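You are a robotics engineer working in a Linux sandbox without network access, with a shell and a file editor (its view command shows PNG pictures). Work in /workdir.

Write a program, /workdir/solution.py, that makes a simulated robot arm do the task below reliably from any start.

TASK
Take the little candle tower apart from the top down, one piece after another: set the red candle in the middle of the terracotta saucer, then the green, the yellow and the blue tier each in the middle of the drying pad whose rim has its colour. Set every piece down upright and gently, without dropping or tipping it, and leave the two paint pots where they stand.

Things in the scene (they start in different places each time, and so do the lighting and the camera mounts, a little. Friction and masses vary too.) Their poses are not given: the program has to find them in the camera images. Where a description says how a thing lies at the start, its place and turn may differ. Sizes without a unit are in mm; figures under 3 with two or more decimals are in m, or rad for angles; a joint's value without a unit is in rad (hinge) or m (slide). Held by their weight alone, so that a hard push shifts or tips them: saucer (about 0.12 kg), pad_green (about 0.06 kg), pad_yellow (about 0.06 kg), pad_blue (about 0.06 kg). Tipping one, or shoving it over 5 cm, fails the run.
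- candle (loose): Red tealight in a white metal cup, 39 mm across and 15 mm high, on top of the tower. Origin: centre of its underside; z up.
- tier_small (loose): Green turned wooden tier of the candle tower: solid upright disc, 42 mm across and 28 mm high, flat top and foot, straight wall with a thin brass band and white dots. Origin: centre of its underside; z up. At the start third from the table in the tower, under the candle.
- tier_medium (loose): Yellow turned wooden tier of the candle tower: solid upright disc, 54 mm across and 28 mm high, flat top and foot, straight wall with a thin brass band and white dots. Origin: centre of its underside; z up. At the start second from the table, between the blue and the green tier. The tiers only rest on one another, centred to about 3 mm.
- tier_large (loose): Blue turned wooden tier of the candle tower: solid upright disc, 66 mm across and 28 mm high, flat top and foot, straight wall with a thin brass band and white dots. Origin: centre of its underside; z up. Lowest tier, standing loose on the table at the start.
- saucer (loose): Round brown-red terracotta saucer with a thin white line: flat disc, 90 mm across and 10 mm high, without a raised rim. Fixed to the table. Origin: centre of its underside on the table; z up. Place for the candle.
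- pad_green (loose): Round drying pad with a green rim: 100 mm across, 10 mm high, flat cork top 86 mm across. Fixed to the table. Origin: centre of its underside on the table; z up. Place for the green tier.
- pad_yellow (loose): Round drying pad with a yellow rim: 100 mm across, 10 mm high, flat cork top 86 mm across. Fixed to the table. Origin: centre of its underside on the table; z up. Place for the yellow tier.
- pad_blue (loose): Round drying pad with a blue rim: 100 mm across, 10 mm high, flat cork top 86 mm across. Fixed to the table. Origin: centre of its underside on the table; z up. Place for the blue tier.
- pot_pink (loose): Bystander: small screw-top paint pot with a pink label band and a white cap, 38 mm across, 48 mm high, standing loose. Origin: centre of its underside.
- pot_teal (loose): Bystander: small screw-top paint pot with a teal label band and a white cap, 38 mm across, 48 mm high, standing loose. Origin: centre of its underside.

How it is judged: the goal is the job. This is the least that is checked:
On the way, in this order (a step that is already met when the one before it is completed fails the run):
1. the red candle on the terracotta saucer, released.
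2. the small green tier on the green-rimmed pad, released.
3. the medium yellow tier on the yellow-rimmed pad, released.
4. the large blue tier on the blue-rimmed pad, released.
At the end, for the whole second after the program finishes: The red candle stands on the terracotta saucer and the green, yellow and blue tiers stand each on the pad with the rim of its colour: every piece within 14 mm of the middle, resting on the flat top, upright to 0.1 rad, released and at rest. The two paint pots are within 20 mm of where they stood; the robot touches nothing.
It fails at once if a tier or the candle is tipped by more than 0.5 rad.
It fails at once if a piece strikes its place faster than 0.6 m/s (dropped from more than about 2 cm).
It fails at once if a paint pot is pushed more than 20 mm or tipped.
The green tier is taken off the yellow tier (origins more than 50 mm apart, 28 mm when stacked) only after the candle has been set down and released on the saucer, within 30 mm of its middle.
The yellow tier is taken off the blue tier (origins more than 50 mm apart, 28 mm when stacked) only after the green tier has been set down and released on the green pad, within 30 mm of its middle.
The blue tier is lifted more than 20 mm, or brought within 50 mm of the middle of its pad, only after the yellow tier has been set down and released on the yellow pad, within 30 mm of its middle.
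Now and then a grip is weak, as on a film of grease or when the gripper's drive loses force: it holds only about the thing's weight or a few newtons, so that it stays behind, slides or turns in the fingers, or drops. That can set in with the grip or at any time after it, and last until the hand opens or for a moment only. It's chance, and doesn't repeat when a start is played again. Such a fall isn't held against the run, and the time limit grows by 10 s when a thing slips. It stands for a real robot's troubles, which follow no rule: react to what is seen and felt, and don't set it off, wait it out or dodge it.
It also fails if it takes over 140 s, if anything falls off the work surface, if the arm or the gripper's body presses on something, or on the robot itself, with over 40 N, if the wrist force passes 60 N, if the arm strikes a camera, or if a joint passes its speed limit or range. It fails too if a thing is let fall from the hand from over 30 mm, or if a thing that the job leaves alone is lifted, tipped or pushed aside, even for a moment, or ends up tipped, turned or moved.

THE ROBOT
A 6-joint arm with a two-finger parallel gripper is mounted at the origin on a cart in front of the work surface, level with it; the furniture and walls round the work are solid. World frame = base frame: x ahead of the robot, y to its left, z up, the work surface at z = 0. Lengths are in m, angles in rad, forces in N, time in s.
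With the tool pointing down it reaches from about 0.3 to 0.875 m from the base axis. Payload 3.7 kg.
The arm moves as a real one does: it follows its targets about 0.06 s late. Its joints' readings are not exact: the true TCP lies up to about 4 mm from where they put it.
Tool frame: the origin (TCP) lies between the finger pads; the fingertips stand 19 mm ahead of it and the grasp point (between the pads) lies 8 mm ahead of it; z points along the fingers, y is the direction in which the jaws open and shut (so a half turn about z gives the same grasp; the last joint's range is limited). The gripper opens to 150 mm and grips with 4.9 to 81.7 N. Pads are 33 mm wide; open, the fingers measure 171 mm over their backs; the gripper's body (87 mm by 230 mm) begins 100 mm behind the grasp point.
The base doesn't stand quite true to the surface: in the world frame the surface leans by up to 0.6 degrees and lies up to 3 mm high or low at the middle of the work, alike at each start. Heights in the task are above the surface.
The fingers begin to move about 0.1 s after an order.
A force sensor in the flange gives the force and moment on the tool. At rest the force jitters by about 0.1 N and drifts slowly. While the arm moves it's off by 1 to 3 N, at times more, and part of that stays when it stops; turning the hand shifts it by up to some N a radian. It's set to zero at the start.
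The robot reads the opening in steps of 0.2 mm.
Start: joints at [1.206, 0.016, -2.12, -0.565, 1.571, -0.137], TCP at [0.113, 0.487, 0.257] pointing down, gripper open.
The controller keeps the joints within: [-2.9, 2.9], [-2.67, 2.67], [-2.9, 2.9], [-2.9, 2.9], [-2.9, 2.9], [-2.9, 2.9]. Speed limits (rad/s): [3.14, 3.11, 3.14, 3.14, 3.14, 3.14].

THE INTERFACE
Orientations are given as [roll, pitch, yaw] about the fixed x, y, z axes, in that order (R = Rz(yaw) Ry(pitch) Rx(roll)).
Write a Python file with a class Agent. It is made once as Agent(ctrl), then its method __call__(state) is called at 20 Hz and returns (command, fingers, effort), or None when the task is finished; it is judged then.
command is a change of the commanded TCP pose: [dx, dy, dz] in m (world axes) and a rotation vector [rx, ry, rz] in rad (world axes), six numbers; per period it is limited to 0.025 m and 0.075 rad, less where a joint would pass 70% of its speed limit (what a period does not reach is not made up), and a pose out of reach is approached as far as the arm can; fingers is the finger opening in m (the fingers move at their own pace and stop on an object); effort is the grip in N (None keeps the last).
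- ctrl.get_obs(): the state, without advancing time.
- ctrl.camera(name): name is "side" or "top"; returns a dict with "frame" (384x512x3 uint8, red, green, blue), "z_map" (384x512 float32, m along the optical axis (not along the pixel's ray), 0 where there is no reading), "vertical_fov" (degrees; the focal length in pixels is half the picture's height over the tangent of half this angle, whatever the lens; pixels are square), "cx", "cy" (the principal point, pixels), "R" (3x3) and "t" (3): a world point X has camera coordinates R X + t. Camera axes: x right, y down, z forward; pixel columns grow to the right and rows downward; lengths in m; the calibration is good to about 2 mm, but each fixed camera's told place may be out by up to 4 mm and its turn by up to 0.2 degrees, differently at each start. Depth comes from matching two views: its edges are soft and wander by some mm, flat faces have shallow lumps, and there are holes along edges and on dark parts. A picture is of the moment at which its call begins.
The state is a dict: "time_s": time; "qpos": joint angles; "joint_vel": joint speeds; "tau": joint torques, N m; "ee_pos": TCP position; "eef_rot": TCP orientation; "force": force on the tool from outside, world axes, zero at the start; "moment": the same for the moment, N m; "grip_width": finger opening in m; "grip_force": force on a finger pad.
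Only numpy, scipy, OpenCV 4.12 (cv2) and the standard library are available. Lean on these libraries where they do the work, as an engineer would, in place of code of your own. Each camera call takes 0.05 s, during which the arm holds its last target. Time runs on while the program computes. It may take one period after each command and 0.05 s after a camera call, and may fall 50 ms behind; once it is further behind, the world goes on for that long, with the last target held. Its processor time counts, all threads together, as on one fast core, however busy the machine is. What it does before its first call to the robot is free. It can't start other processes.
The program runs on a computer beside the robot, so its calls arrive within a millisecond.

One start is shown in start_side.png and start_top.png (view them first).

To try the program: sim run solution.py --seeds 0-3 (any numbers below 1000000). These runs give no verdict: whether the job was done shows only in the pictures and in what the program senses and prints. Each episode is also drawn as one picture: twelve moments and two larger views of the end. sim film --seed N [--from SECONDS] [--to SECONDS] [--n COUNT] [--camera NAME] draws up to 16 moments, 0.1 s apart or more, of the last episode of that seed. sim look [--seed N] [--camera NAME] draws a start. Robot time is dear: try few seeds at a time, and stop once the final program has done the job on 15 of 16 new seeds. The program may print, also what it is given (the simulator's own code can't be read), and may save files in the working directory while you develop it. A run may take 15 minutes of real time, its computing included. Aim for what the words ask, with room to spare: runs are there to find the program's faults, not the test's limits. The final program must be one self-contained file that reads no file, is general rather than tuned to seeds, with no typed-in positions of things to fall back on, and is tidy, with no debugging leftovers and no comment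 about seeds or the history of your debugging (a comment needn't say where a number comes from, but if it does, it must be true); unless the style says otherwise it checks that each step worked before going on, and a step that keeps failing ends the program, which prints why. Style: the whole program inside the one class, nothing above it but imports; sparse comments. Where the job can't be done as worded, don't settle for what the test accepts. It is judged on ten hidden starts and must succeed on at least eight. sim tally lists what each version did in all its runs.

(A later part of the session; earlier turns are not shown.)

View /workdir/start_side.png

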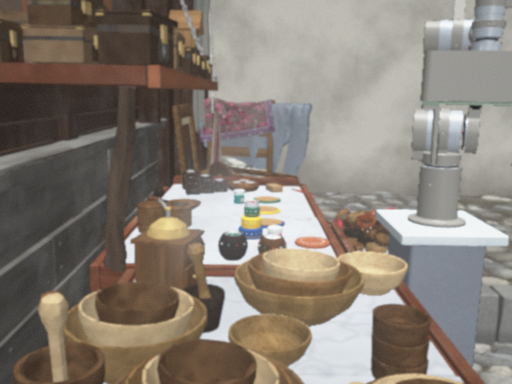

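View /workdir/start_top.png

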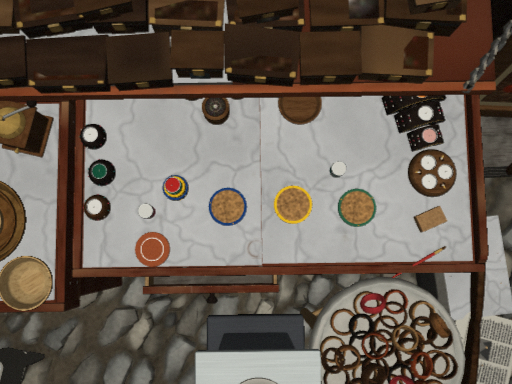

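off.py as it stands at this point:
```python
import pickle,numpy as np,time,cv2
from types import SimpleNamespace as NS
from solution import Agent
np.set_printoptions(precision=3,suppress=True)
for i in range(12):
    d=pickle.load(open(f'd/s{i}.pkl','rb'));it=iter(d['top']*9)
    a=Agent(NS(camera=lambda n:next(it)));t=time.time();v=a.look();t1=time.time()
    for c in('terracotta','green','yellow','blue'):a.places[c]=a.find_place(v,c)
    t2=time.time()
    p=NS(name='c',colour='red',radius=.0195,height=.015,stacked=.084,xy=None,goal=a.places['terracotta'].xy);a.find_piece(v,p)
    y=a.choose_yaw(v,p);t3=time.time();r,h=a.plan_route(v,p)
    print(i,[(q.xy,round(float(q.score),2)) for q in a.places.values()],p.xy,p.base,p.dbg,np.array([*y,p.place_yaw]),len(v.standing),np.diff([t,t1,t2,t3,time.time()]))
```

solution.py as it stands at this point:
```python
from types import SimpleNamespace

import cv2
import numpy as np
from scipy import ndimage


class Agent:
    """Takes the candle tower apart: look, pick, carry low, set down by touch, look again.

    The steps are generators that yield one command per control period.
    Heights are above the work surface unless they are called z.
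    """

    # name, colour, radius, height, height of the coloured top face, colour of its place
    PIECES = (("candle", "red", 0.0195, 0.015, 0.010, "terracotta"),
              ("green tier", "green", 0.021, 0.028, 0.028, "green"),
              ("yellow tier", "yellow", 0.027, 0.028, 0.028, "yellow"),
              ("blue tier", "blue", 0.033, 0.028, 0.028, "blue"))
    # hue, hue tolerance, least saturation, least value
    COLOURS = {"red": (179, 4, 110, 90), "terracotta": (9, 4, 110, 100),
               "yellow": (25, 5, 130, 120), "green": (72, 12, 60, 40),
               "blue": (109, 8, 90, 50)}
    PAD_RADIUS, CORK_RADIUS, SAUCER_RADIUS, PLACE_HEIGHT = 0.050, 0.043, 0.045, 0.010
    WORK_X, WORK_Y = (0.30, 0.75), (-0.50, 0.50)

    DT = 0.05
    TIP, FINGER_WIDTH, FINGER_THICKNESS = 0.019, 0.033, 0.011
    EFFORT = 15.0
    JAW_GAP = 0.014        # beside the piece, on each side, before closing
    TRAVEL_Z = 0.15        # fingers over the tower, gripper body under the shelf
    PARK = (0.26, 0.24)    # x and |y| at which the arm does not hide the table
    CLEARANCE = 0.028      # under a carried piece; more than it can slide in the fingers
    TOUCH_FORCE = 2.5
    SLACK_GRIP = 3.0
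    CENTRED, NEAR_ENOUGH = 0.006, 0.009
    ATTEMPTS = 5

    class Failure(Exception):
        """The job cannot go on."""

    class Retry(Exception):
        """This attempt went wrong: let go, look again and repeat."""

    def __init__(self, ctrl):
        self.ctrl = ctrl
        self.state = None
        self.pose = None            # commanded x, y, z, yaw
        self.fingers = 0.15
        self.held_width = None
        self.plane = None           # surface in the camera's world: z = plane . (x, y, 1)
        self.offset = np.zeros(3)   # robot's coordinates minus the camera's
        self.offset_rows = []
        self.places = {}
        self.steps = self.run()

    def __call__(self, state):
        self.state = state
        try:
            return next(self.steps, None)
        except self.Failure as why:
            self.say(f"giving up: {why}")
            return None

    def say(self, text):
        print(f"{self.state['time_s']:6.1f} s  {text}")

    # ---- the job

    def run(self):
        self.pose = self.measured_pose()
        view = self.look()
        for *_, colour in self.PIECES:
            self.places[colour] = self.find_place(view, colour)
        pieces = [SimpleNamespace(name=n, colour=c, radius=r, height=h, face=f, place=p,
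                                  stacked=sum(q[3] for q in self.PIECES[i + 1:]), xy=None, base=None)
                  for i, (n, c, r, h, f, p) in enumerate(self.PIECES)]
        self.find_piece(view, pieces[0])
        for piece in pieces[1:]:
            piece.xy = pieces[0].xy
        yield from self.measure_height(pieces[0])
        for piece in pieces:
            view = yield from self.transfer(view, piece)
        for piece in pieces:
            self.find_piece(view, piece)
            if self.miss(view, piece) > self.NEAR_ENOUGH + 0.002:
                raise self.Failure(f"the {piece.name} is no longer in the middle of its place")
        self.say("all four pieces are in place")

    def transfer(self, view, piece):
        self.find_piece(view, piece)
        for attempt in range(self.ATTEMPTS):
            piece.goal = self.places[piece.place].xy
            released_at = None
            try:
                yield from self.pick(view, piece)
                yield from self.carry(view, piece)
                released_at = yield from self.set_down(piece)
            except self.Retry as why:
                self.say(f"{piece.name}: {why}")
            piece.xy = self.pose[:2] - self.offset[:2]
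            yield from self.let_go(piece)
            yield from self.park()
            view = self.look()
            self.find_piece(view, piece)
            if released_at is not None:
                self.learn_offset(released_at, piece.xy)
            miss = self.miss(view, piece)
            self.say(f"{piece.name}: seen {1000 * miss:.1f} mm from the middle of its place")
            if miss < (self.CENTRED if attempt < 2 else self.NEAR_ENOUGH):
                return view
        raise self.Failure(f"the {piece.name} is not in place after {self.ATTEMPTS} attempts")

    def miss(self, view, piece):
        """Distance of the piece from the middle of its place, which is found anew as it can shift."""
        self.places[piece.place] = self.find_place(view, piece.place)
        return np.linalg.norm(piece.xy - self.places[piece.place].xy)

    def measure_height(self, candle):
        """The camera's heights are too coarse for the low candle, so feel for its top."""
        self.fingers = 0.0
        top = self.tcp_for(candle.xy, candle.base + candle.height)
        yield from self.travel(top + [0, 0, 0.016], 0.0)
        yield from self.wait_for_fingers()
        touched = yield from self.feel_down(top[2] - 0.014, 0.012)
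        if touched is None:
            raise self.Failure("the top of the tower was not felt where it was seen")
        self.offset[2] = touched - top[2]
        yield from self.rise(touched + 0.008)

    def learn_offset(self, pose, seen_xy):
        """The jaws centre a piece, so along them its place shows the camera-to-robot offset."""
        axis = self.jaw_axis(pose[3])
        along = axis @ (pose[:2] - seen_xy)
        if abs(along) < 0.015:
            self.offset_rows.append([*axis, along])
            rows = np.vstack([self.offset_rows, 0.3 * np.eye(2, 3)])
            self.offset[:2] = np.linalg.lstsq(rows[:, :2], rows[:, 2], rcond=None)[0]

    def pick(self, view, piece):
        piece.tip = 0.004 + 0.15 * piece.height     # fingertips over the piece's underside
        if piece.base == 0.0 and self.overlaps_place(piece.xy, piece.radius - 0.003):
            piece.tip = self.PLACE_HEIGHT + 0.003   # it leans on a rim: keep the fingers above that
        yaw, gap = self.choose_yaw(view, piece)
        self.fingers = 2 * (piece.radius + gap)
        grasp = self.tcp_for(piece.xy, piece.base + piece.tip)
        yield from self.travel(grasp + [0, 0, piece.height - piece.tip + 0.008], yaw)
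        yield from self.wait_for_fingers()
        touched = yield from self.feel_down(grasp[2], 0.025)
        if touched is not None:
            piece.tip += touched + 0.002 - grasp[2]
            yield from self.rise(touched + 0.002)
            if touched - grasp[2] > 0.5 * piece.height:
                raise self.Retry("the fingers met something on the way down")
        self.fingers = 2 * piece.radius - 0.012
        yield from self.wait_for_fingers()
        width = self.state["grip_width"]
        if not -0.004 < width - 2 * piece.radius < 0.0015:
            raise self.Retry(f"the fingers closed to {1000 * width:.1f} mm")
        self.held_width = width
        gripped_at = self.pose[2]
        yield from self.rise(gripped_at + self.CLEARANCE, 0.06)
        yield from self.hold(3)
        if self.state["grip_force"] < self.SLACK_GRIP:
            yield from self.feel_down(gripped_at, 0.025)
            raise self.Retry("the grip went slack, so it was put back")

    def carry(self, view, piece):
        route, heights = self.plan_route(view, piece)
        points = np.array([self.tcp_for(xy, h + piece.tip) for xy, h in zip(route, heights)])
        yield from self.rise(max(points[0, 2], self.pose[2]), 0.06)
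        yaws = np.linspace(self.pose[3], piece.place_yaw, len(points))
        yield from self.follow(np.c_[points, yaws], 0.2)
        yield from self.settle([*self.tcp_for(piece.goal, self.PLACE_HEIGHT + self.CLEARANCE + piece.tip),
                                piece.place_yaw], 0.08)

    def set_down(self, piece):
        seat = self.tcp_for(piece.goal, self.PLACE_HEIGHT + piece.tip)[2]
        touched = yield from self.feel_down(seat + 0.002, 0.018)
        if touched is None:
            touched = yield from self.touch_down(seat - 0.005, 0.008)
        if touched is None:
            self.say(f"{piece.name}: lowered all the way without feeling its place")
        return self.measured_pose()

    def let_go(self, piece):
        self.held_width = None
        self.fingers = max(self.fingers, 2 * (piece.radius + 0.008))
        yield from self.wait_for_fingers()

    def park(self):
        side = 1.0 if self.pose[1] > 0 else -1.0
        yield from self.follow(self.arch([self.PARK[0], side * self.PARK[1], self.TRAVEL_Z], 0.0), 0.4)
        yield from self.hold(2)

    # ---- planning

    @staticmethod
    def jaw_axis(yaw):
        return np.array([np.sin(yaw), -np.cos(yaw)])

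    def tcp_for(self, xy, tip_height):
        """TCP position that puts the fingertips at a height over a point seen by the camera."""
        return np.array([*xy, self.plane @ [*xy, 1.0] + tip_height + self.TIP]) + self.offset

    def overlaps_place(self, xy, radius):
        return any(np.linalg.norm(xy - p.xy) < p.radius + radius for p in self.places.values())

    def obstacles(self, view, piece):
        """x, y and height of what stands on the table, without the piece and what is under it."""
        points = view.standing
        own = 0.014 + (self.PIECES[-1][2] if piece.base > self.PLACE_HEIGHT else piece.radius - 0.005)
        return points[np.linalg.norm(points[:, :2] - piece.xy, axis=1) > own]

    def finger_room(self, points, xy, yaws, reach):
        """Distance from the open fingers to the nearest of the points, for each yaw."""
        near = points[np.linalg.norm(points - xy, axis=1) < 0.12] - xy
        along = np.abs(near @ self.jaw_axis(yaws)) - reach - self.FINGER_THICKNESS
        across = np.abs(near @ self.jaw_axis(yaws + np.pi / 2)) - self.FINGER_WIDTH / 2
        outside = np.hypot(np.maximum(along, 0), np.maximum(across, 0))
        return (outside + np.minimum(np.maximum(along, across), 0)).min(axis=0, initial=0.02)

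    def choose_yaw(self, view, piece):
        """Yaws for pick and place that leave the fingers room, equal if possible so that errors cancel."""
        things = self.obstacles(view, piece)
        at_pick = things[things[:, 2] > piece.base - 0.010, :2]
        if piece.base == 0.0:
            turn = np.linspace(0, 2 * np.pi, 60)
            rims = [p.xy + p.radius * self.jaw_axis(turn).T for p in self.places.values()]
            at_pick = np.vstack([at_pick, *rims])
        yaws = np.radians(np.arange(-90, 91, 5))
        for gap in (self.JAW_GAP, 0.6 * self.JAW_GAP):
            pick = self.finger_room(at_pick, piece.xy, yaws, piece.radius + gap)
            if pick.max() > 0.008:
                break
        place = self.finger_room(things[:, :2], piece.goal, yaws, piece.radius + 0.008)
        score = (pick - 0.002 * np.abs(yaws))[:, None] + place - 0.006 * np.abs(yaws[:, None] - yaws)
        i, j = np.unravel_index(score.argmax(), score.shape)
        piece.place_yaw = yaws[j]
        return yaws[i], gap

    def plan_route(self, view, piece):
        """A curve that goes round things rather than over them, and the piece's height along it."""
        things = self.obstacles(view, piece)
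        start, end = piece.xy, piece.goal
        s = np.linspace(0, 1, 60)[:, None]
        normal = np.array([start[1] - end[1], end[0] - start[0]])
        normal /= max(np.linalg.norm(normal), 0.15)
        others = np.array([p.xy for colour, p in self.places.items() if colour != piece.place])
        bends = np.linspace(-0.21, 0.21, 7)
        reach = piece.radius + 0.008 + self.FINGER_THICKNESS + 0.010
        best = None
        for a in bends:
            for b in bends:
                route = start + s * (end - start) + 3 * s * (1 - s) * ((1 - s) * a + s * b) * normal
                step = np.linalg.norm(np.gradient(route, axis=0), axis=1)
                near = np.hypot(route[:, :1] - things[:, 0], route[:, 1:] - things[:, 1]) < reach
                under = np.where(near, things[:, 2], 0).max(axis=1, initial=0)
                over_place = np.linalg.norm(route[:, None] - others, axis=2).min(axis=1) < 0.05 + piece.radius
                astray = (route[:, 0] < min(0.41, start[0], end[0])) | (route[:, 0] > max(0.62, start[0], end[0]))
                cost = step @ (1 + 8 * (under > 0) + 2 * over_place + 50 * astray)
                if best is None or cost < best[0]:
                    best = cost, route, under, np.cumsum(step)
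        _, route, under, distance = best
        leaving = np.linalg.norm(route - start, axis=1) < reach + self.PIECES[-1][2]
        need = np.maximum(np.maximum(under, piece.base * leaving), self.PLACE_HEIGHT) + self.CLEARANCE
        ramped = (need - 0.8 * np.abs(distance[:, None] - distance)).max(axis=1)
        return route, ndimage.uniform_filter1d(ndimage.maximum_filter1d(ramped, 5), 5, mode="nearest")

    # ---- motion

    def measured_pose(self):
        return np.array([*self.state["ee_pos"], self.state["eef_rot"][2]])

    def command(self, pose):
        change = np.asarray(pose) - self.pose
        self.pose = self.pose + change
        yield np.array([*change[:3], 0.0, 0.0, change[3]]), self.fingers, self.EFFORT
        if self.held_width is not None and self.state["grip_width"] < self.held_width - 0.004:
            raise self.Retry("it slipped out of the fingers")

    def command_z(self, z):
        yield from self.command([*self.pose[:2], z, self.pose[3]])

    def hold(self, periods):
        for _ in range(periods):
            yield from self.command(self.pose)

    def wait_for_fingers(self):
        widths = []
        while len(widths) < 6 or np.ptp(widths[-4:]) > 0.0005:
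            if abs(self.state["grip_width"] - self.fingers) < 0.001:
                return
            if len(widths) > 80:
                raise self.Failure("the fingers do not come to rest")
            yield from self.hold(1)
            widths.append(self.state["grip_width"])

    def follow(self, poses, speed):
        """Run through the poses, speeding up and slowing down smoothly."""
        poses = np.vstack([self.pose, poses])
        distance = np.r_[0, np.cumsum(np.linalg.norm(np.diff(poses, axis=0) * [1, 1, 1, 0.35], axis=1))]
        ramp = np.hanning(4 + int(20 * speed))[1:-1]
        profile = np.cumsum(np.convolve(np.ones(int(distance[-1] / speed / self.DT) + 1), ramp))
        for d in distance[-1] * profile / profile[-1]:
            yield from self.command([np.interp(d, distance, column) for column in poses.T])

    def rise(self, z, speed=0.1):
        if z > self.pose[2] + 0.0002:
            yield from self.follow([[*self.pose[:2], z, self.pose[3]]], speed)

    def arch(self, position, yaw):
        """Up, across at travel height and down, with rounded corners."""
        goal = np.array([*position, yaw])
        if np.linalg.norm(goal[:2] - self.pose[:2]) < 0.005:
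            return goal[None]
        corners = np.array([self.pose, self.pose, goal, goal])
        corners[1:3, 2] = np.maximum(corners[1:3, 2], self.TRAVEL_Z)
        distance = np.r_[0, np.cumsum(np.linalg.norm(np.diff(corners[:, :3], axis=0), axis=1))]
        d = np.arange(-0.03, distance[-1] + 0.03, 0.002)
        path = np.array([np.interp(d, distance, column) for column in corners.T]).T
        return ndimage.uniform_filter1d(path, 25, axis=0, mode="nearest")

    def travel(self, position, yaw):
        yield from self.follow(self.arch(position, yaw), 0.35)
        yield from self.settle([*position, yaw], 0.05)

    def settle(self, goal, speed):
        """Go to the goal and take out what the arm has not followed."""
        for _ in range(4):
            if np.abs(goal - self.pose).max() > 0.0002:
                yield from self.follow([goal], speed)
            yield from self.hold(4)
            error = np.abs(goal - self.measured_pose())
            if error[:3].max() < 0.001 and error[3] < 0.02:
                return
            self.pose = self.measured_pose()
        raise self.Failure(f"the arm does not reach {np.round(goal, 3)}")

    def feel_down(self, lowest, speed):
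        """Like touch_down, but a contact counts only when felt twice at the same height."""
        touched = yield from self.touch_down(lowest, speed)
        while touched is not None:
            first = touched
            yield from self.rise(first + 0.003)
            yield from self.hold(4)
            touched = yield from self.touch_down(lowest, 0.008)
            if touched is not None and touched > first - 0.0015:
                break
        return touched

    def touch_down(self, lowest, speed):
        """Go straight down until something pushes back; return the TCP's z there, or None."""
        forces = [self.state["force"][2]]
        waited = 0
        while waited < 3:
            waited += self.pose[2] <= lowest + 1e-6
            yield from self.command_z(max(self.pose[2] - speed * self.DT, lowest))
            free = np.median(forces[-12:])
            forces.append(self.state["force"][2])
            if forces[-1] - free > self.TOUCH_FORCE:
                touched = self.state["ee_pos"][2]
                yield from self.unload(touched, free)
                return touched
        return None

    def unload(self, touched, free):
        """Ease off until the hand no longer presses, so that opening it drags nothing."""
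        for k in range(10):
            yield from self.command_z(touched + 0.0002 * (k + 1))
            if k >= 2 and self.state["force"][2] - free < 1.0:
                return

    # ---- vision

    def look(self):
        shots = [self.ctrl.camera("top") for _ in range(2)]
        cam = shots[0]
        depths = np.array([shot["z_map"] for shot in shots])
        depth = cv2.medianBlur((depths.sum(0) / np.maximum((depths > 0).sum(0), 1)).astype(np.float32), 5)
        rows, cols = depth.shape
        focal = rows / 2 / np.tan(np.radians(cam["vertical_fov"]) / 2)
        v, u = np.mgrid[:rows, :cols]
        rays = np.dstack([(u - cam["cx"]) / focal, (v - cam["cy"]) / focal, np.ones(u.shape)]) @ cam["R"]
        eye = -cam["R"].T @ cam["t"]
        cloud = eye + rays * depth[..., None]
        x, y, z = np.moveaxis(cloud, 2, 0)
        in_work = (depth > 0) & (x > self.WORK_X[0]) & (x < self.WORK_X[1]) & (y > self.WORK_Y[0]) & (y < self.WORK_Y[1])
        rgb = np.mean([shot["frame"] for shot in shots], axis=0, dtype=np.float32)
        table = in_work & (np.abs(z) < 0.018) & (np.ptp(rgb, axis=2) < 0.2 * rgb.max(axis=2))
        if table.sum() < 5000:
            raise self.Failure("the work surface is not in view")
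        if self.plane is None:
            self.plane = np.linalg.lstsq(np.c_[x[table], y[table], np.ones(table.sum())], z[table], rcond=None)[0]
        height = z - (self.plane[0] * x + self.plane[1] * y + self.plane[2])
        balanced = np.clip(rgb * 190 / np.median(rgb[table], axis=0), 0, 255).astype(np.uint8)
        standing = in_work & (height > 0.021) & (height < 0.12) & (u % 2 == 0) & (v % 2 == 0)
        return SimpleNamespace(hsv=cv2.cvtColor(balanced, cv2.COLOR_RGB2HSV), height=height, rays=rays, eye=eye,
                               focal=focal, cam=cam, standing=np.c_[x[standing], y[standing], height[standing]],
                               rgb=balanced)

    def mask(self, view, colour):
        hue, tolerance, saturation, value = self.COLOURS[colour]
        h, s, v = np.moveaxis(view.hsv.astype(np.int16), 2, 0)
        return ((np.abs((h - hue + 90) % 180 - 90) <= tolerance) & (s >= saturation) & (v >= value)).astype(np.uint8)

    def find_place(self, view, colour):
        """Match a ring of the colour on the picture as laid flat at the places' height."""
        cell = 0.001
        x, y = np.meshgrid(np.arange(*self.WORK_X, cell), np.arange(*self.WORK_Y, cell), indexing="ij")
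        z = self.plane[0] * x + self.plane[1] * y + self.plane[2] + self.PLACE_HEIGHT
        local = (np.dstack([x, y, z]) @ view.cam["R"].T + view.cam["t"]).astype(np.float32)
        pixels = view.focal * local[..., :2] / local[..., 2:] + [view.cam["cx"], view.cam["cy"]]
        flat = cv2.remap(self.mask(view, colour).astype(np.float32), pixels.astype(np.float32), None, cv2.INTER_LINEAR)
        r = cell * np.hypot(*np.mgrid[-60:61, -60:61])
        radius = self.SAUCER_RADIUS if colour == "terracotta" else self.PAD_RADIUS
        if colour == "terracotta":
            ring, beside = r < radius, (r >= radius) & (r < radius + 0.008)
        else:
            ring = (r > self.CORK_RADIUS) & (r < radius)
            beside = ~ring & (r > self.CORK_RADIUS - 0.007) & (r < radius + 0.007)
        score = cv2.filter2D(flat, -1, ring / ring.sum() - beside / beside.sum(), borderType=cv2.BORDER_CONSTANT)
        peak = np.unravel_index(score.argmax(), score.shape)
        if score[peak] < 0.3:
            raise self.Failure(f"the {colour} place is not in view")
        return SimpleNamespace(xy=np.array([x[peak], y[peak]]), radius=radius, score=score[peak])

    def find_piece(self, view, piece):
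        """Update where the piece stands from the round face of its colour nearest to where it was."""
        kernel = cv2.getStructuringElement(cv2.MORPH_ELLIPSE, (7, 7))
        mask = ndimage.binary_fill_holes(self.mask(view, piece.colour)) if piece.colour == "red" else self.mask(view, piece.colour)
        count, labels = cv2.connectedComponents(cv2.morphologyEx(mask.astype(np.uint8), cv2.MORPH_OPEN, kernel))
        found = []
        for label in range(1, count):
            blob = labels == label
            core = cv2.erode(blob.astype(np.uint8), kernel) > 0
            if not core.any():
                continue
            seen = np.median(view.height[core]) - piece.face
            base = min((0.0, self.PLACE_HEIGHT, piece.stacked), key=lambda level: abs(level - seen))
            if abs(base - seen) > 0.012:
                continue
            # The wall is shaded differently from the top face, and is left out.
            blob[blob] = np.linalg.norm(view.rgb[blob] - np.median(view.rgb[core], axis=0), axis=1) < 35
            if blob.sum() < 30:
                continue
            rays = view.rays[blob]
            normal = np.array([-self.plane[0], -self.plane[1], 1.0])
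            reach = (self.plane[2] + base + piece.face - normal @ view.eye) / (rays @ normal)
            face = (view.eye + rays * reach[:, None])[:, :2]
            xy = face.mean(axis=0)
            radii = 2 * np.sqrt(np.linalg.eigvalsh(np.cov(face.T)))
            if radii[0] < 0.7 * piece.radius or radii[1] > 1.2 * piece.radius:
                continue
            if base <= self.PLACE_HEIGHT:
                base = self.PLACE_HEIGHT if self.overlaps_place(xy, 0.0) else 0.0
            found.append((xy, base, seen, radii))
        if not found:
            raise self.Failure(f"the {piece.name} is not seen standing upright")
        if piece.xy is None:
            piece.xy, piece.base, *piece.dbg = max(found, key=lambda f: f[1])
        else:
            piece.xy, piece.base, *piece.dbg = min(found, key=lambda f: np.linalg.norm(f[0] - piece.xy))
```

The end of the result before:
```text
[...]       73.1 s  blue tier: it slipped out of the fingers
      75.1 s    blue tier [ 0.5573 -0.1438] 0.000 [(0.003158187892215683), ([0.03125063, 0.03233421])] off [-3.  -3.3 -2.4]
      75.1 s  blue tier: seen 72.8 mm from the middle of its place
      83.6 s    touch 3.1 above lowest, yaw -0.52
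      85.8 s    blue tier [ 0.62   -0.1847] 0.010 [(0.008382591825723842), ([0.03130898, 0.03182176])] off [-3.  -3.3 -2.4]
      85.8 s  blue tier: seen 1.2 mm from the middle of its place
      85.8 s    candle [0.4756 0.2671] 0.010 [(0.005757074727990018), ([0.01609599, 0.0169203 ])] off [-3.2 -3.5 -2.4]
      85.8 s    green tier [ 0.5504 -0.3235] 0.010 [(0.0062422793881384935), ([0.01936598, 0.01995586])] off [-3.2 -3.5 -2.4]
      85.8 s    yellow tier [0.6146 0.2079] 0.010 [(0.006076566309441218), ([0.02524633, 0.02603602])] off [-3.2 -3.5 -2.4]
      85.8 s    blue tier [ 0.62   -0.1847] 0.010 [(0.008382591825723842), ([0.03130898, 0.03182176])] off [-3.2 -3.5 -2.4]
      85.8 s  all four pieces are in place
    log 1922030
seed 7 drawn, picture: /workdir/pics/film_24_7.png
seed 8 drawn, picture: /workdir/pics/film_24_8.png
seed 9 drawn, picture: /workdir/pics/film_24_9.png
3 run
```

```bash
cd /workdir; python3 - <<'E'
s=open('solution.py').read()
def rep(a,b):
    global s
    assert s.count(a)==1,a
    s=s.replace(a,b)
rep("    WORK_X, WORK_Y","    CANDLE_DIP = 0.002     # closed fingertips come to rest this far under the candle's top\n    WORK_X, WORK_Y")
rep("candle.base + candle.height)","candle.base + candle.height - self.CANDLE_DIP)")
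rep("yield from self.rise(touched + 0.008)","yield from self.rise(touched + 0.010)")
rep("0.004 + 0.15 * piece.height     #","0.002 + 0.2 * piece.height      #")
rep("self.PLACE_HEIGHT + 0.003   #","self.PLACE_HEIGHT + 0.002   #")
rep(", radius=radius, score=score[peak])",", radius=radius)")
rep("found.append((xy, base, seen, radii))","found.append((xy, base))")
s=s.replace(", *piece.dbg =", " =")
rep("CENTRED, NEAR_ENOUGH = 0.006, 0.009","CENTRED, NEAR_ENOUGH = 0.006, 0.010")
rep("self.NEAR_ENOUGH + 0.002","self.NEAR_ENOUGH")
rep('''        mask = ndimage.binary_fill_holes(self.mask(view, piece.colour)) if piece.colour == "red" else self.mask(view, piece.colour)
''','''        mask = self.mask(view, piece.colour)
        if piece.colour == "red":
            mask = ndimage.binary_fill_holes(mask)      # the wick
''')
rep('''        in_work = (depth > 0) & (x > self.WORK_X[0]) & (x < self.WORK_X[1]) & (y > self.WORK_Y[0]) & (y < self.WORK_Y[1])
''','''        in_work = (depth > 0) & (x == x.clip(*self.WORK_X)) & (y == y.clip(*self.WORK_Y))
''')
rep('''        return SimpleNamespace(hsv=cv2.cvtColor(balanced, cv2.COLOR_RGB2HSV), height=height, rays=rays, eye=eye,
                               focal=focal, cam=cam, standing=np.c_[x[standing], y[standing], height[standing]],
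                               rgb=balanced)
''','''        return SimpleNamespace(rgb=balanced, hsv=cv2.cvtColor(balanced, cv2.COLOR_RGB2HSV), height=height,
                               cam=cam, focal=focal, eye=eye, rays=rays,
                               standing=np.c_[x[standing], y[standing], height[standing]])
''')
rep('''        pieces = [SimpleNamespace(name=n, colour=c, radius=r, height=h, face=f, place=p,
                                  stacked=sum(q[3] for q in self.PIECES[i + 1:]), xy=None, base=None)
                  for i, (n, c, r, h, f, p) in enumerate(self.PIECES)]
''','''        pieces, stacked = [], 0.0
        for name, colour, radius, height, face, place in reversed(self.PIECES):
            pieces.insert(0, SimpleNamespace(name=name, colour=colour, radius=radius, height=height, face=face,
                                             place=place, stacked=stacked, xy=None, base=None))
            stacked += height
''')
rep("    TIP, FINGER_WIDTH","    TOWER_RADIUS = PIECES[-1][2]\n    TIP, FINGER_WIDTH") 
s=s.replace("self.PIECES[-1][2]","self.TOWER_RADIUS")
s=s.replace("    TOWER_RADIUS = PIECES[-1][2]\n","").replace("    CANDLE_DIP =","    TOWER_RADIUS = PIECES[-1][2]\n    CANDLE_DIP =")
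rep("astray = (route[:, 0] < min(0.41, start[0], end[0])) | (route[:, 0] > max(0.62, start[0], end[0]))",
    "astray = (route[:, 0] < lane.min()) | (route[:, 0] > lane.max())")
rep("        best = None\n","        lane = np.array([*self.LANE_X, start[0], end[0]])\n        best = None\n")
rep("    CLEARANCE =","    LANE_X = (0.41, 0.62)  # detours keep away from the table's edge and the shelf\n    CLEARANCE =")
rep(".min(axis=1) < 0.05 + piece.radius\n",".min(axis=1)\n")
rep("over_place = np.linalg","to_place = np.linalg")
rep("2 * over_place","2 * (to_place < self.PAD_RADIUS + piece.radius)")
open('solution.py','w').write(s)
E
cat > chk.py <<'E'
import pickle,glob,numpy as np,cv2
from scipy import ndimage as nd
from types import SimpleNamespace as NS
from solution import Agent
np.set_printoptions(precision=2,suppress=True)
# pots: colour change round them between first and last view
for f in sorted(glob.glob('d/log*')):
    L,V=pickle.load(open(f,'rb'));out=[]
    for sl in (V[:2],V[-2:]):
        it=iter(sl);a=Agent(NS(camera=lambda n:next(it)[1]));v=a.look()
        P=v.eye+v.rays*((.048-v.eye[2])/v.rays[...,2])[...,None]
        m=(abs(v.height-.045)<.015)&(v.hsv[...,1]<30)&(v.hsv[...,2]>185)&(abs(P[...,1])<.37)&(P[...,0]>.37)&(P[...,0]<.68)
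        l,n=nd.label(nd.binary_opening(m,iterations=2));out.append([P[l==i][:,:2].mean(0) for i in range(1,n+1) if (l==i).sum()>70])
    print(f,len(out[0]),[round(1e3*min(np.linalg.norm(p-q) for q in out[1]),1) for p in out[0]],'max joint',np.abs([s[0]['qpos'] for s in L]).max(0))
# place scores: best and runner-up
f2=cv2.filter2D;S=[]
def spy(*a,**k): r=f2(*a,**k);S.append(r.copy());return r
cv2.filter2D=spy;R=[]
for i in range(12):
    d=pickle.load(open(f'd/s{i}.pkl','rb'));it=iter(d['top']);a=Agent(NS(camera=lambda n:next(it)));v=a.look();r=[]
    for c in('terracotta','green','yellow','blue'):
        a.find_place(v,c);s=S[-1];p=np.unravel_index(s.argmax(),s.shape);b=s.max();cv2.circle(s,(int(p[1]),int(p[0])),60,0,-1);r+=[b,s.max()]
    R.append(r)
print(np.min(R,0)[::2],np.max(R,0)[1::2])
ims=[]
for i in (0,1):
  c=pickle.load(open(f'd/s{i}.pkl','rb'))['side'][0];im=cv2.resize(c['frame'][40:140,130:260,::-1],None,fx=6,fy=6);f=192/np.tan(np.radians(c['vertical_fov'])/2)
  for z,col in((.355,(0,255,0)),(.375,(0,255,255))):
    X=np.array([[.70,y,z] for y in(.5,-.5)])@c['R'].T+c['t'];u=((f*X[:,:2]/X[:,2:]+[c['cx'],c['cy']]-[130,40]+.5)*6).astype(int);cv2.line(im,tuple(map(int,u[0])),tuple(map(int,u[1])),col)
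  ims.append(im)
cv2.imwrite('a.png',np.hstack(ims))
E
python3 chk.py | sed 's/np.float64//g'
```

View /workdir/a.png

```text
d/log1035714.pkl 2 [(0.2), (2.1)] max joint [1.21 0.79 2.69 1.48 1.57 0.94]
d/log1266778.pkl 2 [(1.1), (0.0)] max joint [1.21 0.78 2.69 1.47 1.57 0.94]
d/log1306576.pkl 2 [(0.2), (0.7)] max joint [1.21 0.75 2.7  1.57 1.57 1.53]
d/log1767981.pkl 2 [(0.8), (0.8)] max joint [1.21 0.75 2.71 1.5  1.57 0.94]
d/log1831340.pkl 2 [(0.6), (0.2)] max joint [1.21 0.74 2.73 1.58 1.57 0.94]
d/log1922030.pkl 2 [(0.6), (0.1)] max joint [1.21 0.74 2.69 1.48 1.57 1.96]
d/log1957274.pkl 2 [(0.7), (0.1)] max joint [1.21 0.71 2.74 1.52 1.57 0.94]
d/log2048228.pkl 2 [(0.1), (0.6)] max joint [1.21 0.73 2.7  1.46 1.57 0.94]
d/log2586073.pkl 2 [(1.3), (0.7)] max joint [1.21 0.71 2.69 1.58 1.57 0.94]
d/log725005.pkl 2 [(1.6), (0.6)] max joint [1.21 0.68 2.69 1.64 1.57 1.  ]
[0.76 0.55 0.72 0.61] [0.24 0.08 0.11 0.13]
```

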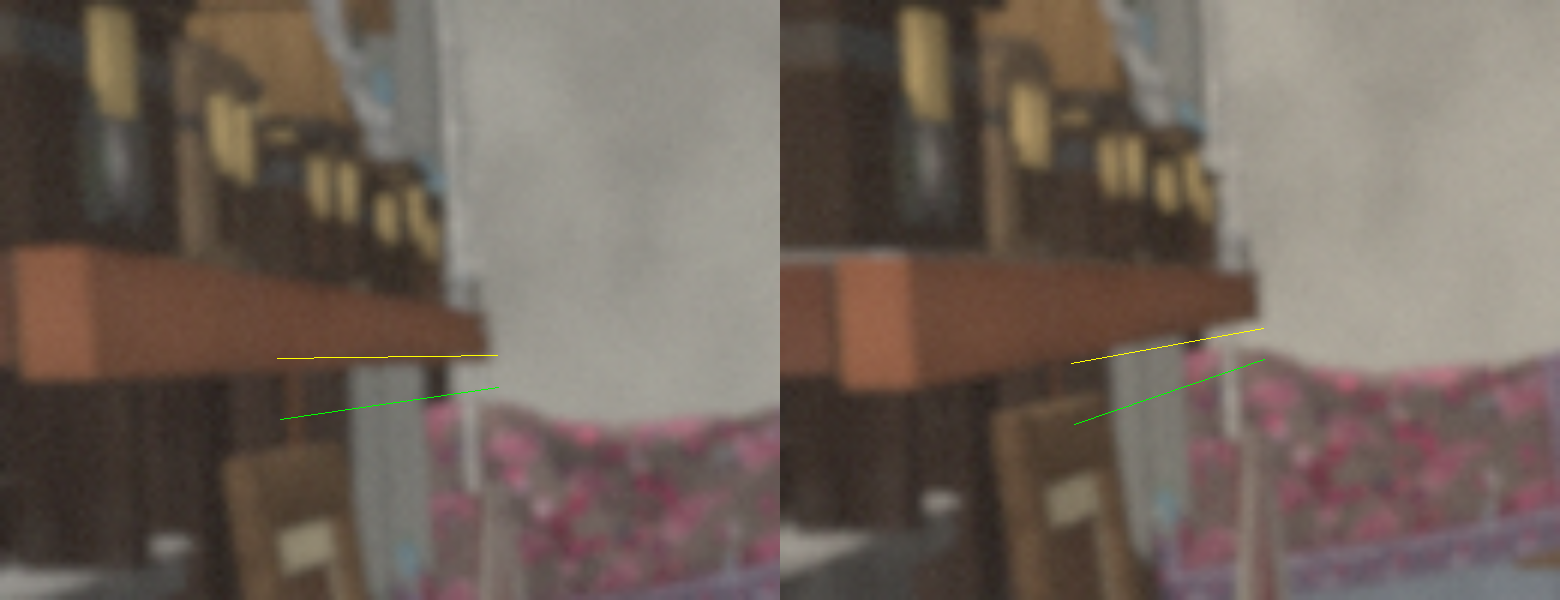

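```bash
cd /workdir; python3 - <<'E'
s=open('solution.py').read()
def rep(a,b):
    global s
    assert s.count(a)==1,a
    s=s.replace(a,b)
rep('''        return ndimage.uniform_filter1d(path''','''        path[:, :2] *= np.maximum(1, self.INNER_REACH / np.linalg.norm(path[:, :2], axis=1))[:, None]
        return ndimage.uniform_filter1d(path''')
rep("    PARK =","    INNER_REACH = 0.34\n    PARK =")
rep("with rounded corners.","with rounded corners and clear of the base.")
open('solution.py','w').write(s)
E
sim run solution.py --seeds 100-107
```

```text
seed 100: ran (52.04 s, 0.34 s of it while the program computed)
  peaks (forces smoothed over 0.04 s; joint_speed as a share of its limit): {'wrist_N': 6.62, 'joint_speed': 0.56}
  printed:
      14.7 s  candle: seen 5.3 mm from the middle of its place
      26.6 s  green tier: seen 1.5 mm from the middle of its place
      39.1 s  yellow tier: seen 1.2 mm from the middle of its place
      50.5 s  blue tier: seen 0.8 mm from the middle of its place
      50.5 s  all four pieces are in place
seed 101: ran (51.35 s, 0.45 s of it while the program computed)
  peaks (forces smoothed over 0.04 s; joint_speed as a share of its limit): {'wrist_N': 6.43, 'joint_speed': 0.48}
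  printed:
      15.7 s  candle: seen 2.3 mm from the middle of its place
      27.8 s  green tier: seen 4.3 mm from the middle of its place
      38.0 s  yellow tier: seen 2.3 mm from the middle of its place
      49.8 s  blue tier: seen 1.6 mm from the middle of its place
      49.8 s  all four pieces are in place
seed 102: ran (50.38 s, 0.43 s of it while the program computed)
  peaks (forces smoothed over 0.04 s; joint_speed as a share of its limit): {'wrist_N': 6.28, 'joint_speed': 0.42}
  printed:
      15.9 s  candle: seen 5.6 mm from the middle of its place
      26.4 s  green tier: seen 0.8 mm from the middle of its place
      37.8 s  yellow tier: seen 2.5 mm from the middle of its place
      47.0 s  blue tier: lowered all the way without feeling its place
      48.8 s  blue tier: seen 2.1 mm from the middle of its place
      48.8 s  all four pieces are in place
seed 103: ran (58.21 s, 0.41 s of it while the program computed)
  peaks (forces smoothed over 0.04 s; joint_speed as a share of its limit): {'wrist_N': 7.14, 'joint_speed': 0.47}
  printed:
      15.9 s  candle: seen 10.9 mm from the middle of its place
      25.2 s  candle: seen 1.3 mm from the middle of its place
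      36.3 s  green tier: seen 1.0 mm from the middle of its place
      46.4 s  yellow tier: seen 3.0 mm from the middle of its place
      56.6 s  blue tier: seen 3.0 mm from the middle of its place
      56.6 s  all four pieces are in place
seed 104: ran (51.44 s, 0.29 s of it while the program computed)
  peaks (forces smoothed over 0.04 s; joint_speed as a share of its limit): {'wrist_N': 7.08, 'joint_speed': 0.44}
  printed:
      16.1 s  candle: seen 1.5 mm from the middle of its place
      27.1 s  green tier: seen 4.5 mm from the middle of its place
      38.0 s  yellow tier: seen 2.5 mm from the middle of its place
      49.9 s  blue tier: seen 3.9 mm from the middle of its place
      49.9 s  all four pieces are in place
seed 105: ran (56.49 s, 0.29 s of it while the program computed)
  peaks (forces smoothed over 0.04 s; joint_speed as a share of its limit): {'wrist_N': 8.26, 'joint_speed': 0.48}
  printed:
      15.0 s  candle: seen 6.9 mm from the middle of its place
      24.0 s  candle: seen 0.4 mm from the middle of its place
      34.6 s  green tier: seen 2.6 mm from the middle of its place
      44.7 s  yellow tier: seen 1.8 mm from the middle of its place
      54.9 s  blue tier: seen 0.9 mm from the middle of its place
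      54.9 s  all four pieces are in place
seed 106: ran (48.48 s, 0.33 s of it while the program computed)
  peaks (forces smoothed over 0.04 s; joint_speed as a share of its limit): {'wrist_N': 6.33, 'joint_speed': 0.5}
  printed:
      14.1 s  candle: seen 2.6 mm from the middle of its place
      23.7 s  green tier: seen 0.4 mm from the middle of its place
      35.4 s  yellow tier: seen 3.5 mm from the middle of its place
      47.0 s  blue tier: seen 1.0 mm from the middle of its place
      47.0 s  all four pieces are in place
seed 107: ran (50.83 s, 0.33 s of it while the program computed)
  peaks (forces smoothed over 0.04 s; joint_speed as a share of its limit): {'wrist_N': 6.53, 'joint_speed': 0.49}
  printed:
      15.0 s  candle: seen 3.3 mm from the middle of its place
      26.6 s  green tier: seen 5.7 mm from the middle of its place
      35.8 s  yellow tier: lowered all the way without feeling its place
      37.7 s  yellow tier: seen 2.1 mm from the middle of its place
      49.2 s  blue tier: seen 2.2 mm from the middle of its place
      49.2 s  all four pieces are in place
seed 100 drawn, picture: /workdir/pics/film_32_100.png
seed 101 drawn, picture: /workdir/pics/film_32_101.png
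seed 102 drawn, picture: /workdir/pics/film_32_102.png
seed 103 drawn, picture: /workdir/pics/film_32_103.png
seed 104 drawn, picture: /workdir/pics/film_32_104.png
seed 105 drawn, picture: /workdir/pics/film_32_105.png
seed 106 drawn, picture: /workdir/pics/film_32_106.png
seed 107 drawn, picture: /workdir/pics/film_32_107.png
8 run
```

```bash
cd /workdir; sim run solution.py --seeds 108-115 | grep -v drawn; python3 - <<'E'
import cv2,glob,numpy as np
ims=[]
for s in range(100,116):
    im=cv2.imread(sorted(glob.glob(f'pics/film_*_{s}.png'))[-1])[790:1000,90:560].copy();cv2.putText(im,str(s),(5,18),0,.6,(255,0,255),2);ims.append(im)
cv2.imwrite('a.png',np.vstack([np.hstack(ims[i:i+4]) for i in range(0,16,4)]))
E
```

View /workdir/a.png

```text
seed 108: ran (51.92 s, 0.42 s of it while the program computed)
  peaks (forces smoothed over 0.04 s; joint_speed as a share of its limit): {'wrist_N': 8.14, 'joint_speed': 0.56}
  printed:
      15.4 s  candle: seen 3.3 mm from the middle of its place
      26.6 s  green tier: seen 3.5 mm from the middle of its place
      38.5 s  yellow tier: seen 2.2 mm from the middle of its place
      50.3 s  blue tier: seen 1.8 mm from the middle of its place
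      50.3 s  all four pieces are in place
seed 109: ran (52.3 s, 0.45 s of it while the program computed)
  peaks (forces smoothed over 0.04 s; joint_speed as a share of its limit): {'wrist_N': 6.79, 'joint_speed': 0.46}
  printed:
      14.8 s  candle: seen 5.5 mm from the middle of its place
      27.4 s  green tier: seen 2.0 mm from the middle of its place
      39.2 s  yellow tier: seen 1.6 mm from the middle of its place
      50.6 s  blue tier: seen 2.1 mm from the middle of its place
      50.6 s  all four pieces are in place
seed 110: ran (49.7 s, 0.3 s of it while the program computed)
  peaks (forces smoothed over 0.04 s; joint_speed as a share of its limit): {'wrist_N': 6.28, 'joint_speed': 0.49}
  printed:
      15.2 s  candle: seen 2.5 mm from the middle of its place
      24.1 s  green tier: lowered all the way without feeling its place
      26.1 s  green tier: seen 1.3 mm from the middle of its place
      37.6 s  yellow tier: seen 2.4 mm from the middle of its place
      48.2 s  blue tier: seen 1.0 mm from the middle of its place
      48.2 s  all four pieces are in place
seed 111: ran (47.67 s, 0.47 s of it while the program computed)
  peaks (forces smoothed over 0.04 s; joint_speed as a share of its limit): {'wrist_N': 7.15, 'joint_speed': 0.49}
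  printed:
      15.2 s  candle: seen 4.4 mm from the middle of its place
      25.6 s  green tier: seen 1.6 mm from the middle of its place
      36.0 s  yellow tier: seen 2.3 mm from the middle of its place
      46.1 s  blue tier: seen 2.9 mm from the middle of its place
      46.1 s  all four pieces are in place
seed 112: ran (63.83 s, 0.53 s of it while the program computed)
  peaks (forces smoothed over 0.04 s; joint_speed as a share of its limit): {'wrist_N': 6.89, 'joint_speed': 0.48}
  printed:
      15.5 s  candle: lowered all the way without feeling its place
      17.5 s  candle: seen 7.4 mm from the middle of its place
      26.9 s  candle: seen 1.0 mm from the middle of its place
      38.7 s  green tier: seen 2.7 mm from the middle of its place
      49.5 s  yellow tier: lowered all the way without feeling its place
      51.0 s  yellow tier: seen 2.9 mm from the middle of its place
      62.3 s  blue tier: seen 2.3 mm from the middle of its place
      62.3 s  all four pieces are in place
seed 113: ran (49.64 s, 0.34 s of it while the program computed)
  peaks (forces smoothed over 0.04 s; joint_speed as a share of its limit): {'wrist_N': 6.25, 'joint_speed': 0.43}
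  printed:
      14.7 s  candle: seen 5.5 mm from the middle of its place
      25.2 s  green tier: seen 0.9 mm from the middle of its place
      35.5 s  yellow tier: seen 0.1 mm from the middle of its place
      48.0 s  blue tier: seen 2.9 mm from the middle of its place
      48.0 s  all four pieces are in place
seed 114: ran (60.58 s, 0.23 s of it while the program computed)
  peaks (forces smoothed over 0.04 s; joint_speed as a share of its limit): {'wrist_N': 7.21, 'joint_speed': 0.58}
  printed:
      16.3 s  candle: seen 5.4 mm from the middle of its place
      27.4 s  green tier: seen 3.2 mm from the middle of its place
      36.4 s  yellow tier: lowered all the way without feeling its place
      38.5 s  yellow tier: seen 2.8 mm from the middle of its place
      50.1 s  blue tier: seen 6.1 mm from the middle of its place
      59.0 s  blue tier: seen 0.9 mm from the middle of its place
      59.0 s  all four pieces are in place
seed 115: ran (16.0 s, 0.3 s of it while the program computed)
  peaks (forces smoothed over 0.04 s; joint_speed as a share of its limit): {'wrist_N': 6.11, 'joint_speed': 0.49}
  printed:
      14.6 s  candle: seen 1.4 mm from the middle of its place
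      14.6 s  giving up: the green tier is not seen standing upright
8 run
```

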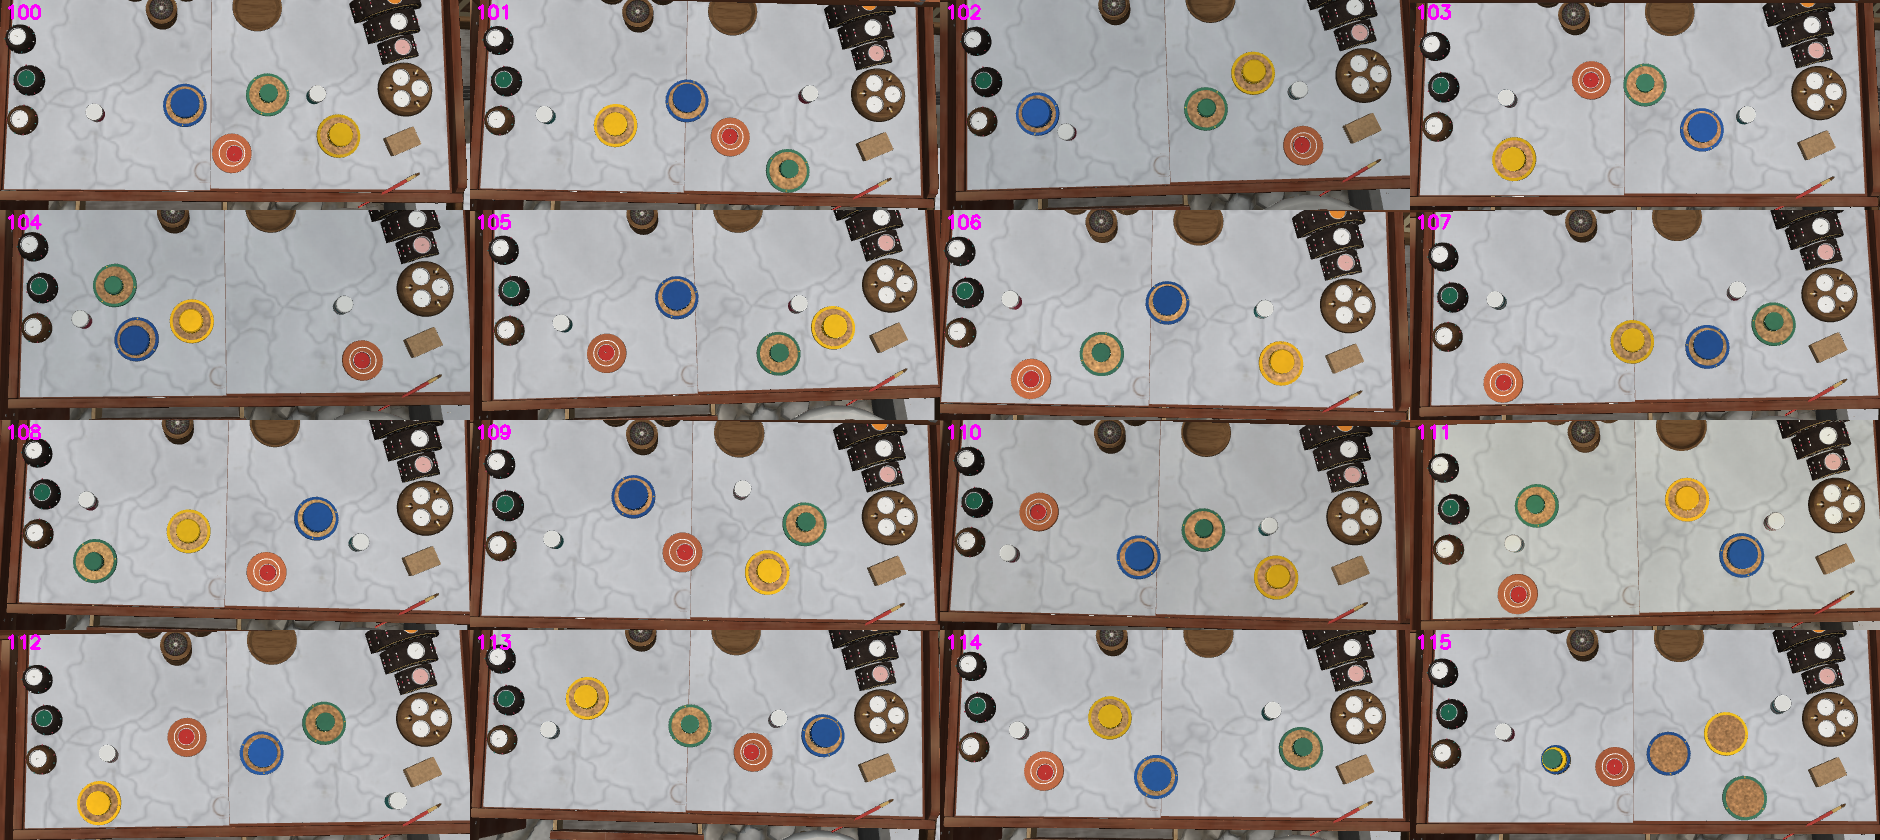

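```bash
cd /workdir; cat solution.py wrap.txt > dev.py; sim run dev.py --seeds 115 | grep -v "touch None"; sim run dev.py --seeds 112 | grep -v "touch None\|off \["
```

```text
seed 115: ran (15.83 s, 0.13 s of it while the program computed)
  peaks (forces smoothed over 0.04 s; joint_speed as a share of its limit): {'wrist_N': 6.11, 'joint_speed': 0.49}
  printed:
       0.0 s    candle [0.5018 0.1602] 0.084  off [0. 0. 0.]
       4.3 s    touch 16.6 above lowest, yaw -0.00
       5.5 s    touch 16.6 above lowest, yaw -0.00
       5.7 s    candle [0.5018 0.1602] 0.084  off [0.  0.  2.6]
      12.5 s    touch 4.1 above lowest, yaw 0.00
      14.4 s    candle [0.4904 0.0273] 0.010  off [0.  0.  2.6]
      14.4 s  candle: seen 1.4 mm from the middle of its place
      14.4 s  giving up: the green tier is not seen standing upright
    log 1482087
seed 115 drawn, picture: /workdir/pics/film_41_115.png
1 run
seed 112: ran (60.24 s, 0.34 s of it while the program computed)
  peaks (forces smoothed over 0.04 s; joint_speed as a share of its limit): {'wrist_N': 6.41, 'joint_speed': 0.47}
  printed:
       5.7 s    touch 10.7 above lowest, yaw 0.00
       6.8 s    touch 10.7 above lowest, yaw 0.00
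      14.9 s    touch 3.9 above lowest, yaw 0.00
      16.9 s  candle: seen 7.3 mm from the middle of its place
      23.7 s    touch 4.6 above lowest, yaw 0.00
      25.7 s  candle: seen 1.4 mm from the middle of its place
      34.3 s    touch 4.4 above lowest, yaw 0.00
      36.3 s  green tier: seen 3.4 mm from the middle of its place
      45.9 s    touch 4.1 above lowest, yaw 0.00
      47.5 s  yellow tier: seen 3.6 mm from the middle of its place
      56.7 s    touch 4.1 above lowest, yaw 0.09
      58.6 s  blue tier: seen 2.3 mm from the middle of its place
      58.6 s  all four pieces are in place
    log 3848524
seed 112 drawn, picture: /workdir/pics/film_42_112.png
1 run
```

```bash
cd /workdir; cat > g.py <<'E'
import pickle,numpy as np,cv2
from types import SimpleNamespace as NS
from solution import Agent
L,V=pickle.load(open('d/log1482087.pkl','rb'));it=iter(V);a=Agent(NS(camera=lambda n:next(it)[1]));a.look();v=a.look()
p=v.cam['R']@[.5018,.1602,.084]+v.cam['t'];u,w=(v.focal*p[:2]/p[2]+[v.cam['cx'],v.cam['cy']]).astype(int)
sl=np.s_[w-11:w+12,u-11:u+12];np.set_printoptions(linewidth=200)
print((v.height[sl]*1e3).astype(int));print(a.mask(v,'green')[sl]);print(v.hsv[w,u],(V[2][1]['z_map'][sl]==0).astype(int))
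E
python3 g.py
```

```text
[[ 1  1  1  2  2  2  2  3  4  4  4  9  9 15 15 15 15 14 13 10 10  5  4]
 [ 1  1  1  1  2  2  3  4  8 10 14 22 23 24 24 24 24 22 20 18 17 11 10]
 [ 1  2  1  2  2  4  6 10 14 22 29 33 40 39 39 39 35 34 31 28 22 20 16]
 [ 1  2  2  2  5  6 13 22 29 35 48 49 53 53 53 50 46 44 41 37 31 27 21]
 [ 2  2  3  4  7 14 24 35 47 53 61 64 64 64 63 58 54 50 48 44 41 36 29]
 [ 2  2  4  7 14 24 37 53 61 69 73 74 75 73 73 68 65 61 54 49 47 42 36]
 [ 2  4  5 12 23 37 53 67 75 75 79 79 79 78 77 74 72 65 60 54 49 47 41]
 [ 2  4  7 17 32 53 67 75 80 81 80 80 80 79 78 77 74 71 67 60 55 48 44]
 [ 2  4 11 27 40 63 75 80 81 81 81 80 80 80 79 78 77 73 69 66 58 53 47]
 [ 2  5 15 32 57 71 79 81 81 81 81 80 80 80 80 80 78 76 72 67 62 54 51]
 [ 2  4 16 39 60 75 79 80 80 80 80 80 79 79 79 79 79 77 74 68 62 56 52]
 [ 3  6 18 39 62 77 79 81 81 80 80 79 79 79 79 79 78 77 76 71 66 58 54]
 [ 2  5 18 38 62 77 79 79 81 81 80 79 79 79 79 79 79 77 76 71 67 58 53]
 [ 2  5 18 37 63 77 79 79 80 80 80 79 80 79 79 79 79 77 76 72 66 59 52]
 [ 2  5 18 35 59 76 78 79 80 80 80 80 80 80 79 78 78 76 75 70 66 58 52]
 [ 2  4 16 28 54 74 78 79 80 80 80 80 80 80 79 78 77 75 74 69 63 57 52]
 [ 1  3  9 23 43 65 75 78 79 80 80 80 80 79 79 78 76 74 71 66 61 55 51]
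 [ 1  3  7 20 38 57 73 76 78 78 79 79 78 78 78 76 73 72 65 62 59 52 49]
 [ 1  3  5 10 28 43 61 72 75 77 78 78 78 77 75 73 71 65 62 59 54 50 45]
 [ 2  2  4 10 19 37 50 61 72 72 75 75 75 72 72 71 65 62 56 54 50 45 41]
 [ 1  2  3  7 13 28 38 50 57 65 67 69 69 67 64 63 57 56 53 49 45 41 34]
 [ 0  2  3  4  9 18 28 37 46 53 57 57 57 57 56 55 52 49 46 42 39 34 28]
 [ 1  1  2  4  6  9 18 28 35 39 45 46 46 46 44 43 42 41 37 34 31 26 21]]
[[0 0 0 0 0 0 0 0 0 0 0 0 0 0 0 0 0 0 0 0 0 0 0]
 [0 0 0 0 0 0 0 0 0 0 0 0 0 0 0 0 0 0 0 0 0 0 0]
 [0 0 0 0 0 0 0 0 0 0 0 0 0 0 0 0 0 0 0 0 0 0 0]
 [0 0 0 0 0 0 0 0 0 0 0 0 0 0 0 0 0 0 0 0 0 0 0]
 [0 0 0 0 0 0 0 0 0 0 0 0 0 0 0 0 0 0 0 0 0 0 0]
 [0 0 0 0 0 0 0 0 1 1 1 1 1 1 1 1 0 0 0 0 0 0 0]
 [0 0 0 0 0 0 0 1 1 1 1 1 1 1 1 1 1 0 0 0 0 0 0]
 [0 0 0 0 0 0 1 1 1 1 1 1 1 1 1 1 1 1 0 0 0 0 0]
 [0 0 0 0 0 1 1 1 1 1 1 1 1 1 1 1 1 1 1 0 0 0 0]
 [0 0 0 0 0 1 1 1 1 1 1 1 1 1 1 1 1 1 1 0 0 0 0]
 [0 0 0 0 0 1 1 1 1 1 1 1 1 1 1 1 1 1 1 0 0 0 0]
 [0 0 0 0 1 1 1 1 1 1 1 1 1 1 1 1 1 1 1 0 0 0 0]
 [0 0 0 0 1 1 0 1 1 1 1 0 1 1 1 1 1 1 1 1 0 0 0]
 [0 0 0 0 0 0 1 1 0 0 0 0 1 1 1 1 1 1 1 0 0 0 0]
 [0 0 0 0 0 1 0 0 0 0 1 0 0 1 1 0 1 1 1 0 0 0 0]
 [0 0 0 0 0 0 0 1 0 0 0 0 1 0 1 1 1 1 0 0 0 0 0]
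 [0 0 0 0 0 0 0 1 1 0 0 0 0 0 1 1 0 1 0 0 0 0 0]
 [0 0 0 0 0 0 0 1 0 0 0 0 0 0 0 0 0 0 0 0 0 0 0]
 [0 0 0 0 0 0 0 0 0 0 1 1 0 1 0 0 0 0 0 0 0 0 0]
 [0 0 0 0 0 0 0 0 0 0 0 1 0 0 0 0 0 0 0 0 0 0 0]
 [0 0 0 0 0 0 0 0 0 0 0 0 0 0 0 0 0 0 0 0 0 0 0]
 [0 0 0 0 0 0 0 0 0 0 0 0 0 0 0 0 0 0 0 0 0 0 0]
 [0 0 0 0 0 0 0 0 0 0 0 0 0 0 0 0 0 0 0 0 0 0 0]]
[ 71  65 129] [[0 0 0 0 0 0 0 0 0 0 0 0 0 0 0 0 0 0 0 0 0 0 0]
 [0 0 0 0 0 0 0 0 0 0 0 0 0 0 0 0 0 0 0 0 0 0 0]
 [0 0 0 0 0 0 0 0 0 0 0 0 0 0 0 0 0 0 0 0 0 0 0]
 [0 0 0 0 0 0 0 0 0 0 0 0 0 0 0 0 0 0 0 0 0 0 0]
 [0 0 0 0 0 0 0 0 0 0 0 0 0 0 0 0 0 0 0 0 0 0 0]
 [0 0 0 0 0 0 0 0 0 0 0 0 0 0 0 0 0 0 0 0 0 0 0]
 [0 0 0 0 0 0 0 0 0 0 0 0 0 0 0 0 0 0 0 0 0 0 0]
 [0 0 0 0 0 0 0 0 0 0 0 0 0 0 0 0 0 0 0 0 0 0 0]
 [0 0 0 0 0 0 0 0 0 0 0 0 0 0 0 0 0 0 0 0 0 1 0]
 [0 0 0 0 0 0 0 0 0 0 0 0 0 0 0 0 0 0 0 0 0 0 0]
 [0 0 0 0 0 0 0 0 0 0 0 0 0 0 0 0 0 0 0 0 0 0 0]
 [0 0 0 0 0 0 0 0 0 0 0 0 0 0 0 0 0 0 0 0 0 0 0]
 [0 0 0 0 0 0 0 0 0 0 0 0 0 0 0 0 0 0 0 0 0 0 0]
 [0 0 0 0 0 0 0 0 0 0 0 0 0 0 0 0 0 0 0 0 0 0 0]
 [0 0 0 0 0 0 0 0 0 0 0 0 0 0 0 0 0 0 0 0 0 0 0]
 [0 0 0 0 1 0 0 0 0 0 0 0 0 0 0 0 0 0 0 0 0 0 0]
 [0 0 0 0 0 0 0 0 0 0 0 0 0 0 0 0 0 0 0 0 0 0 0]
 [0 0 0 0 0 0 0 0 0 0 0 0 0 0 0 0 0 0 0 0 0 0 0]
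 [0 0 0 0 0 0 0 0 0 0 0 0 0 0 0 0 0 0 0 0 0 0 0]
 [0 0 0 0 0 0 0 0 0 0 0 0 0 0 0 0 0 0 0 0 0 0 0]
 [0 0 0 0 0 0 0 0 0 0 0 1 0 0 0 0 0 0 0 0 0 0 0]
 [0 0 0 0 0 0 0 0 0 0 0 0 0 0 0 0 0 0 0 0 0 0 0]
 [0 0 0 0 0 0 0 0 0 0 0 0 0 0 0 0 0 0 0 0 0 0 0]]
```

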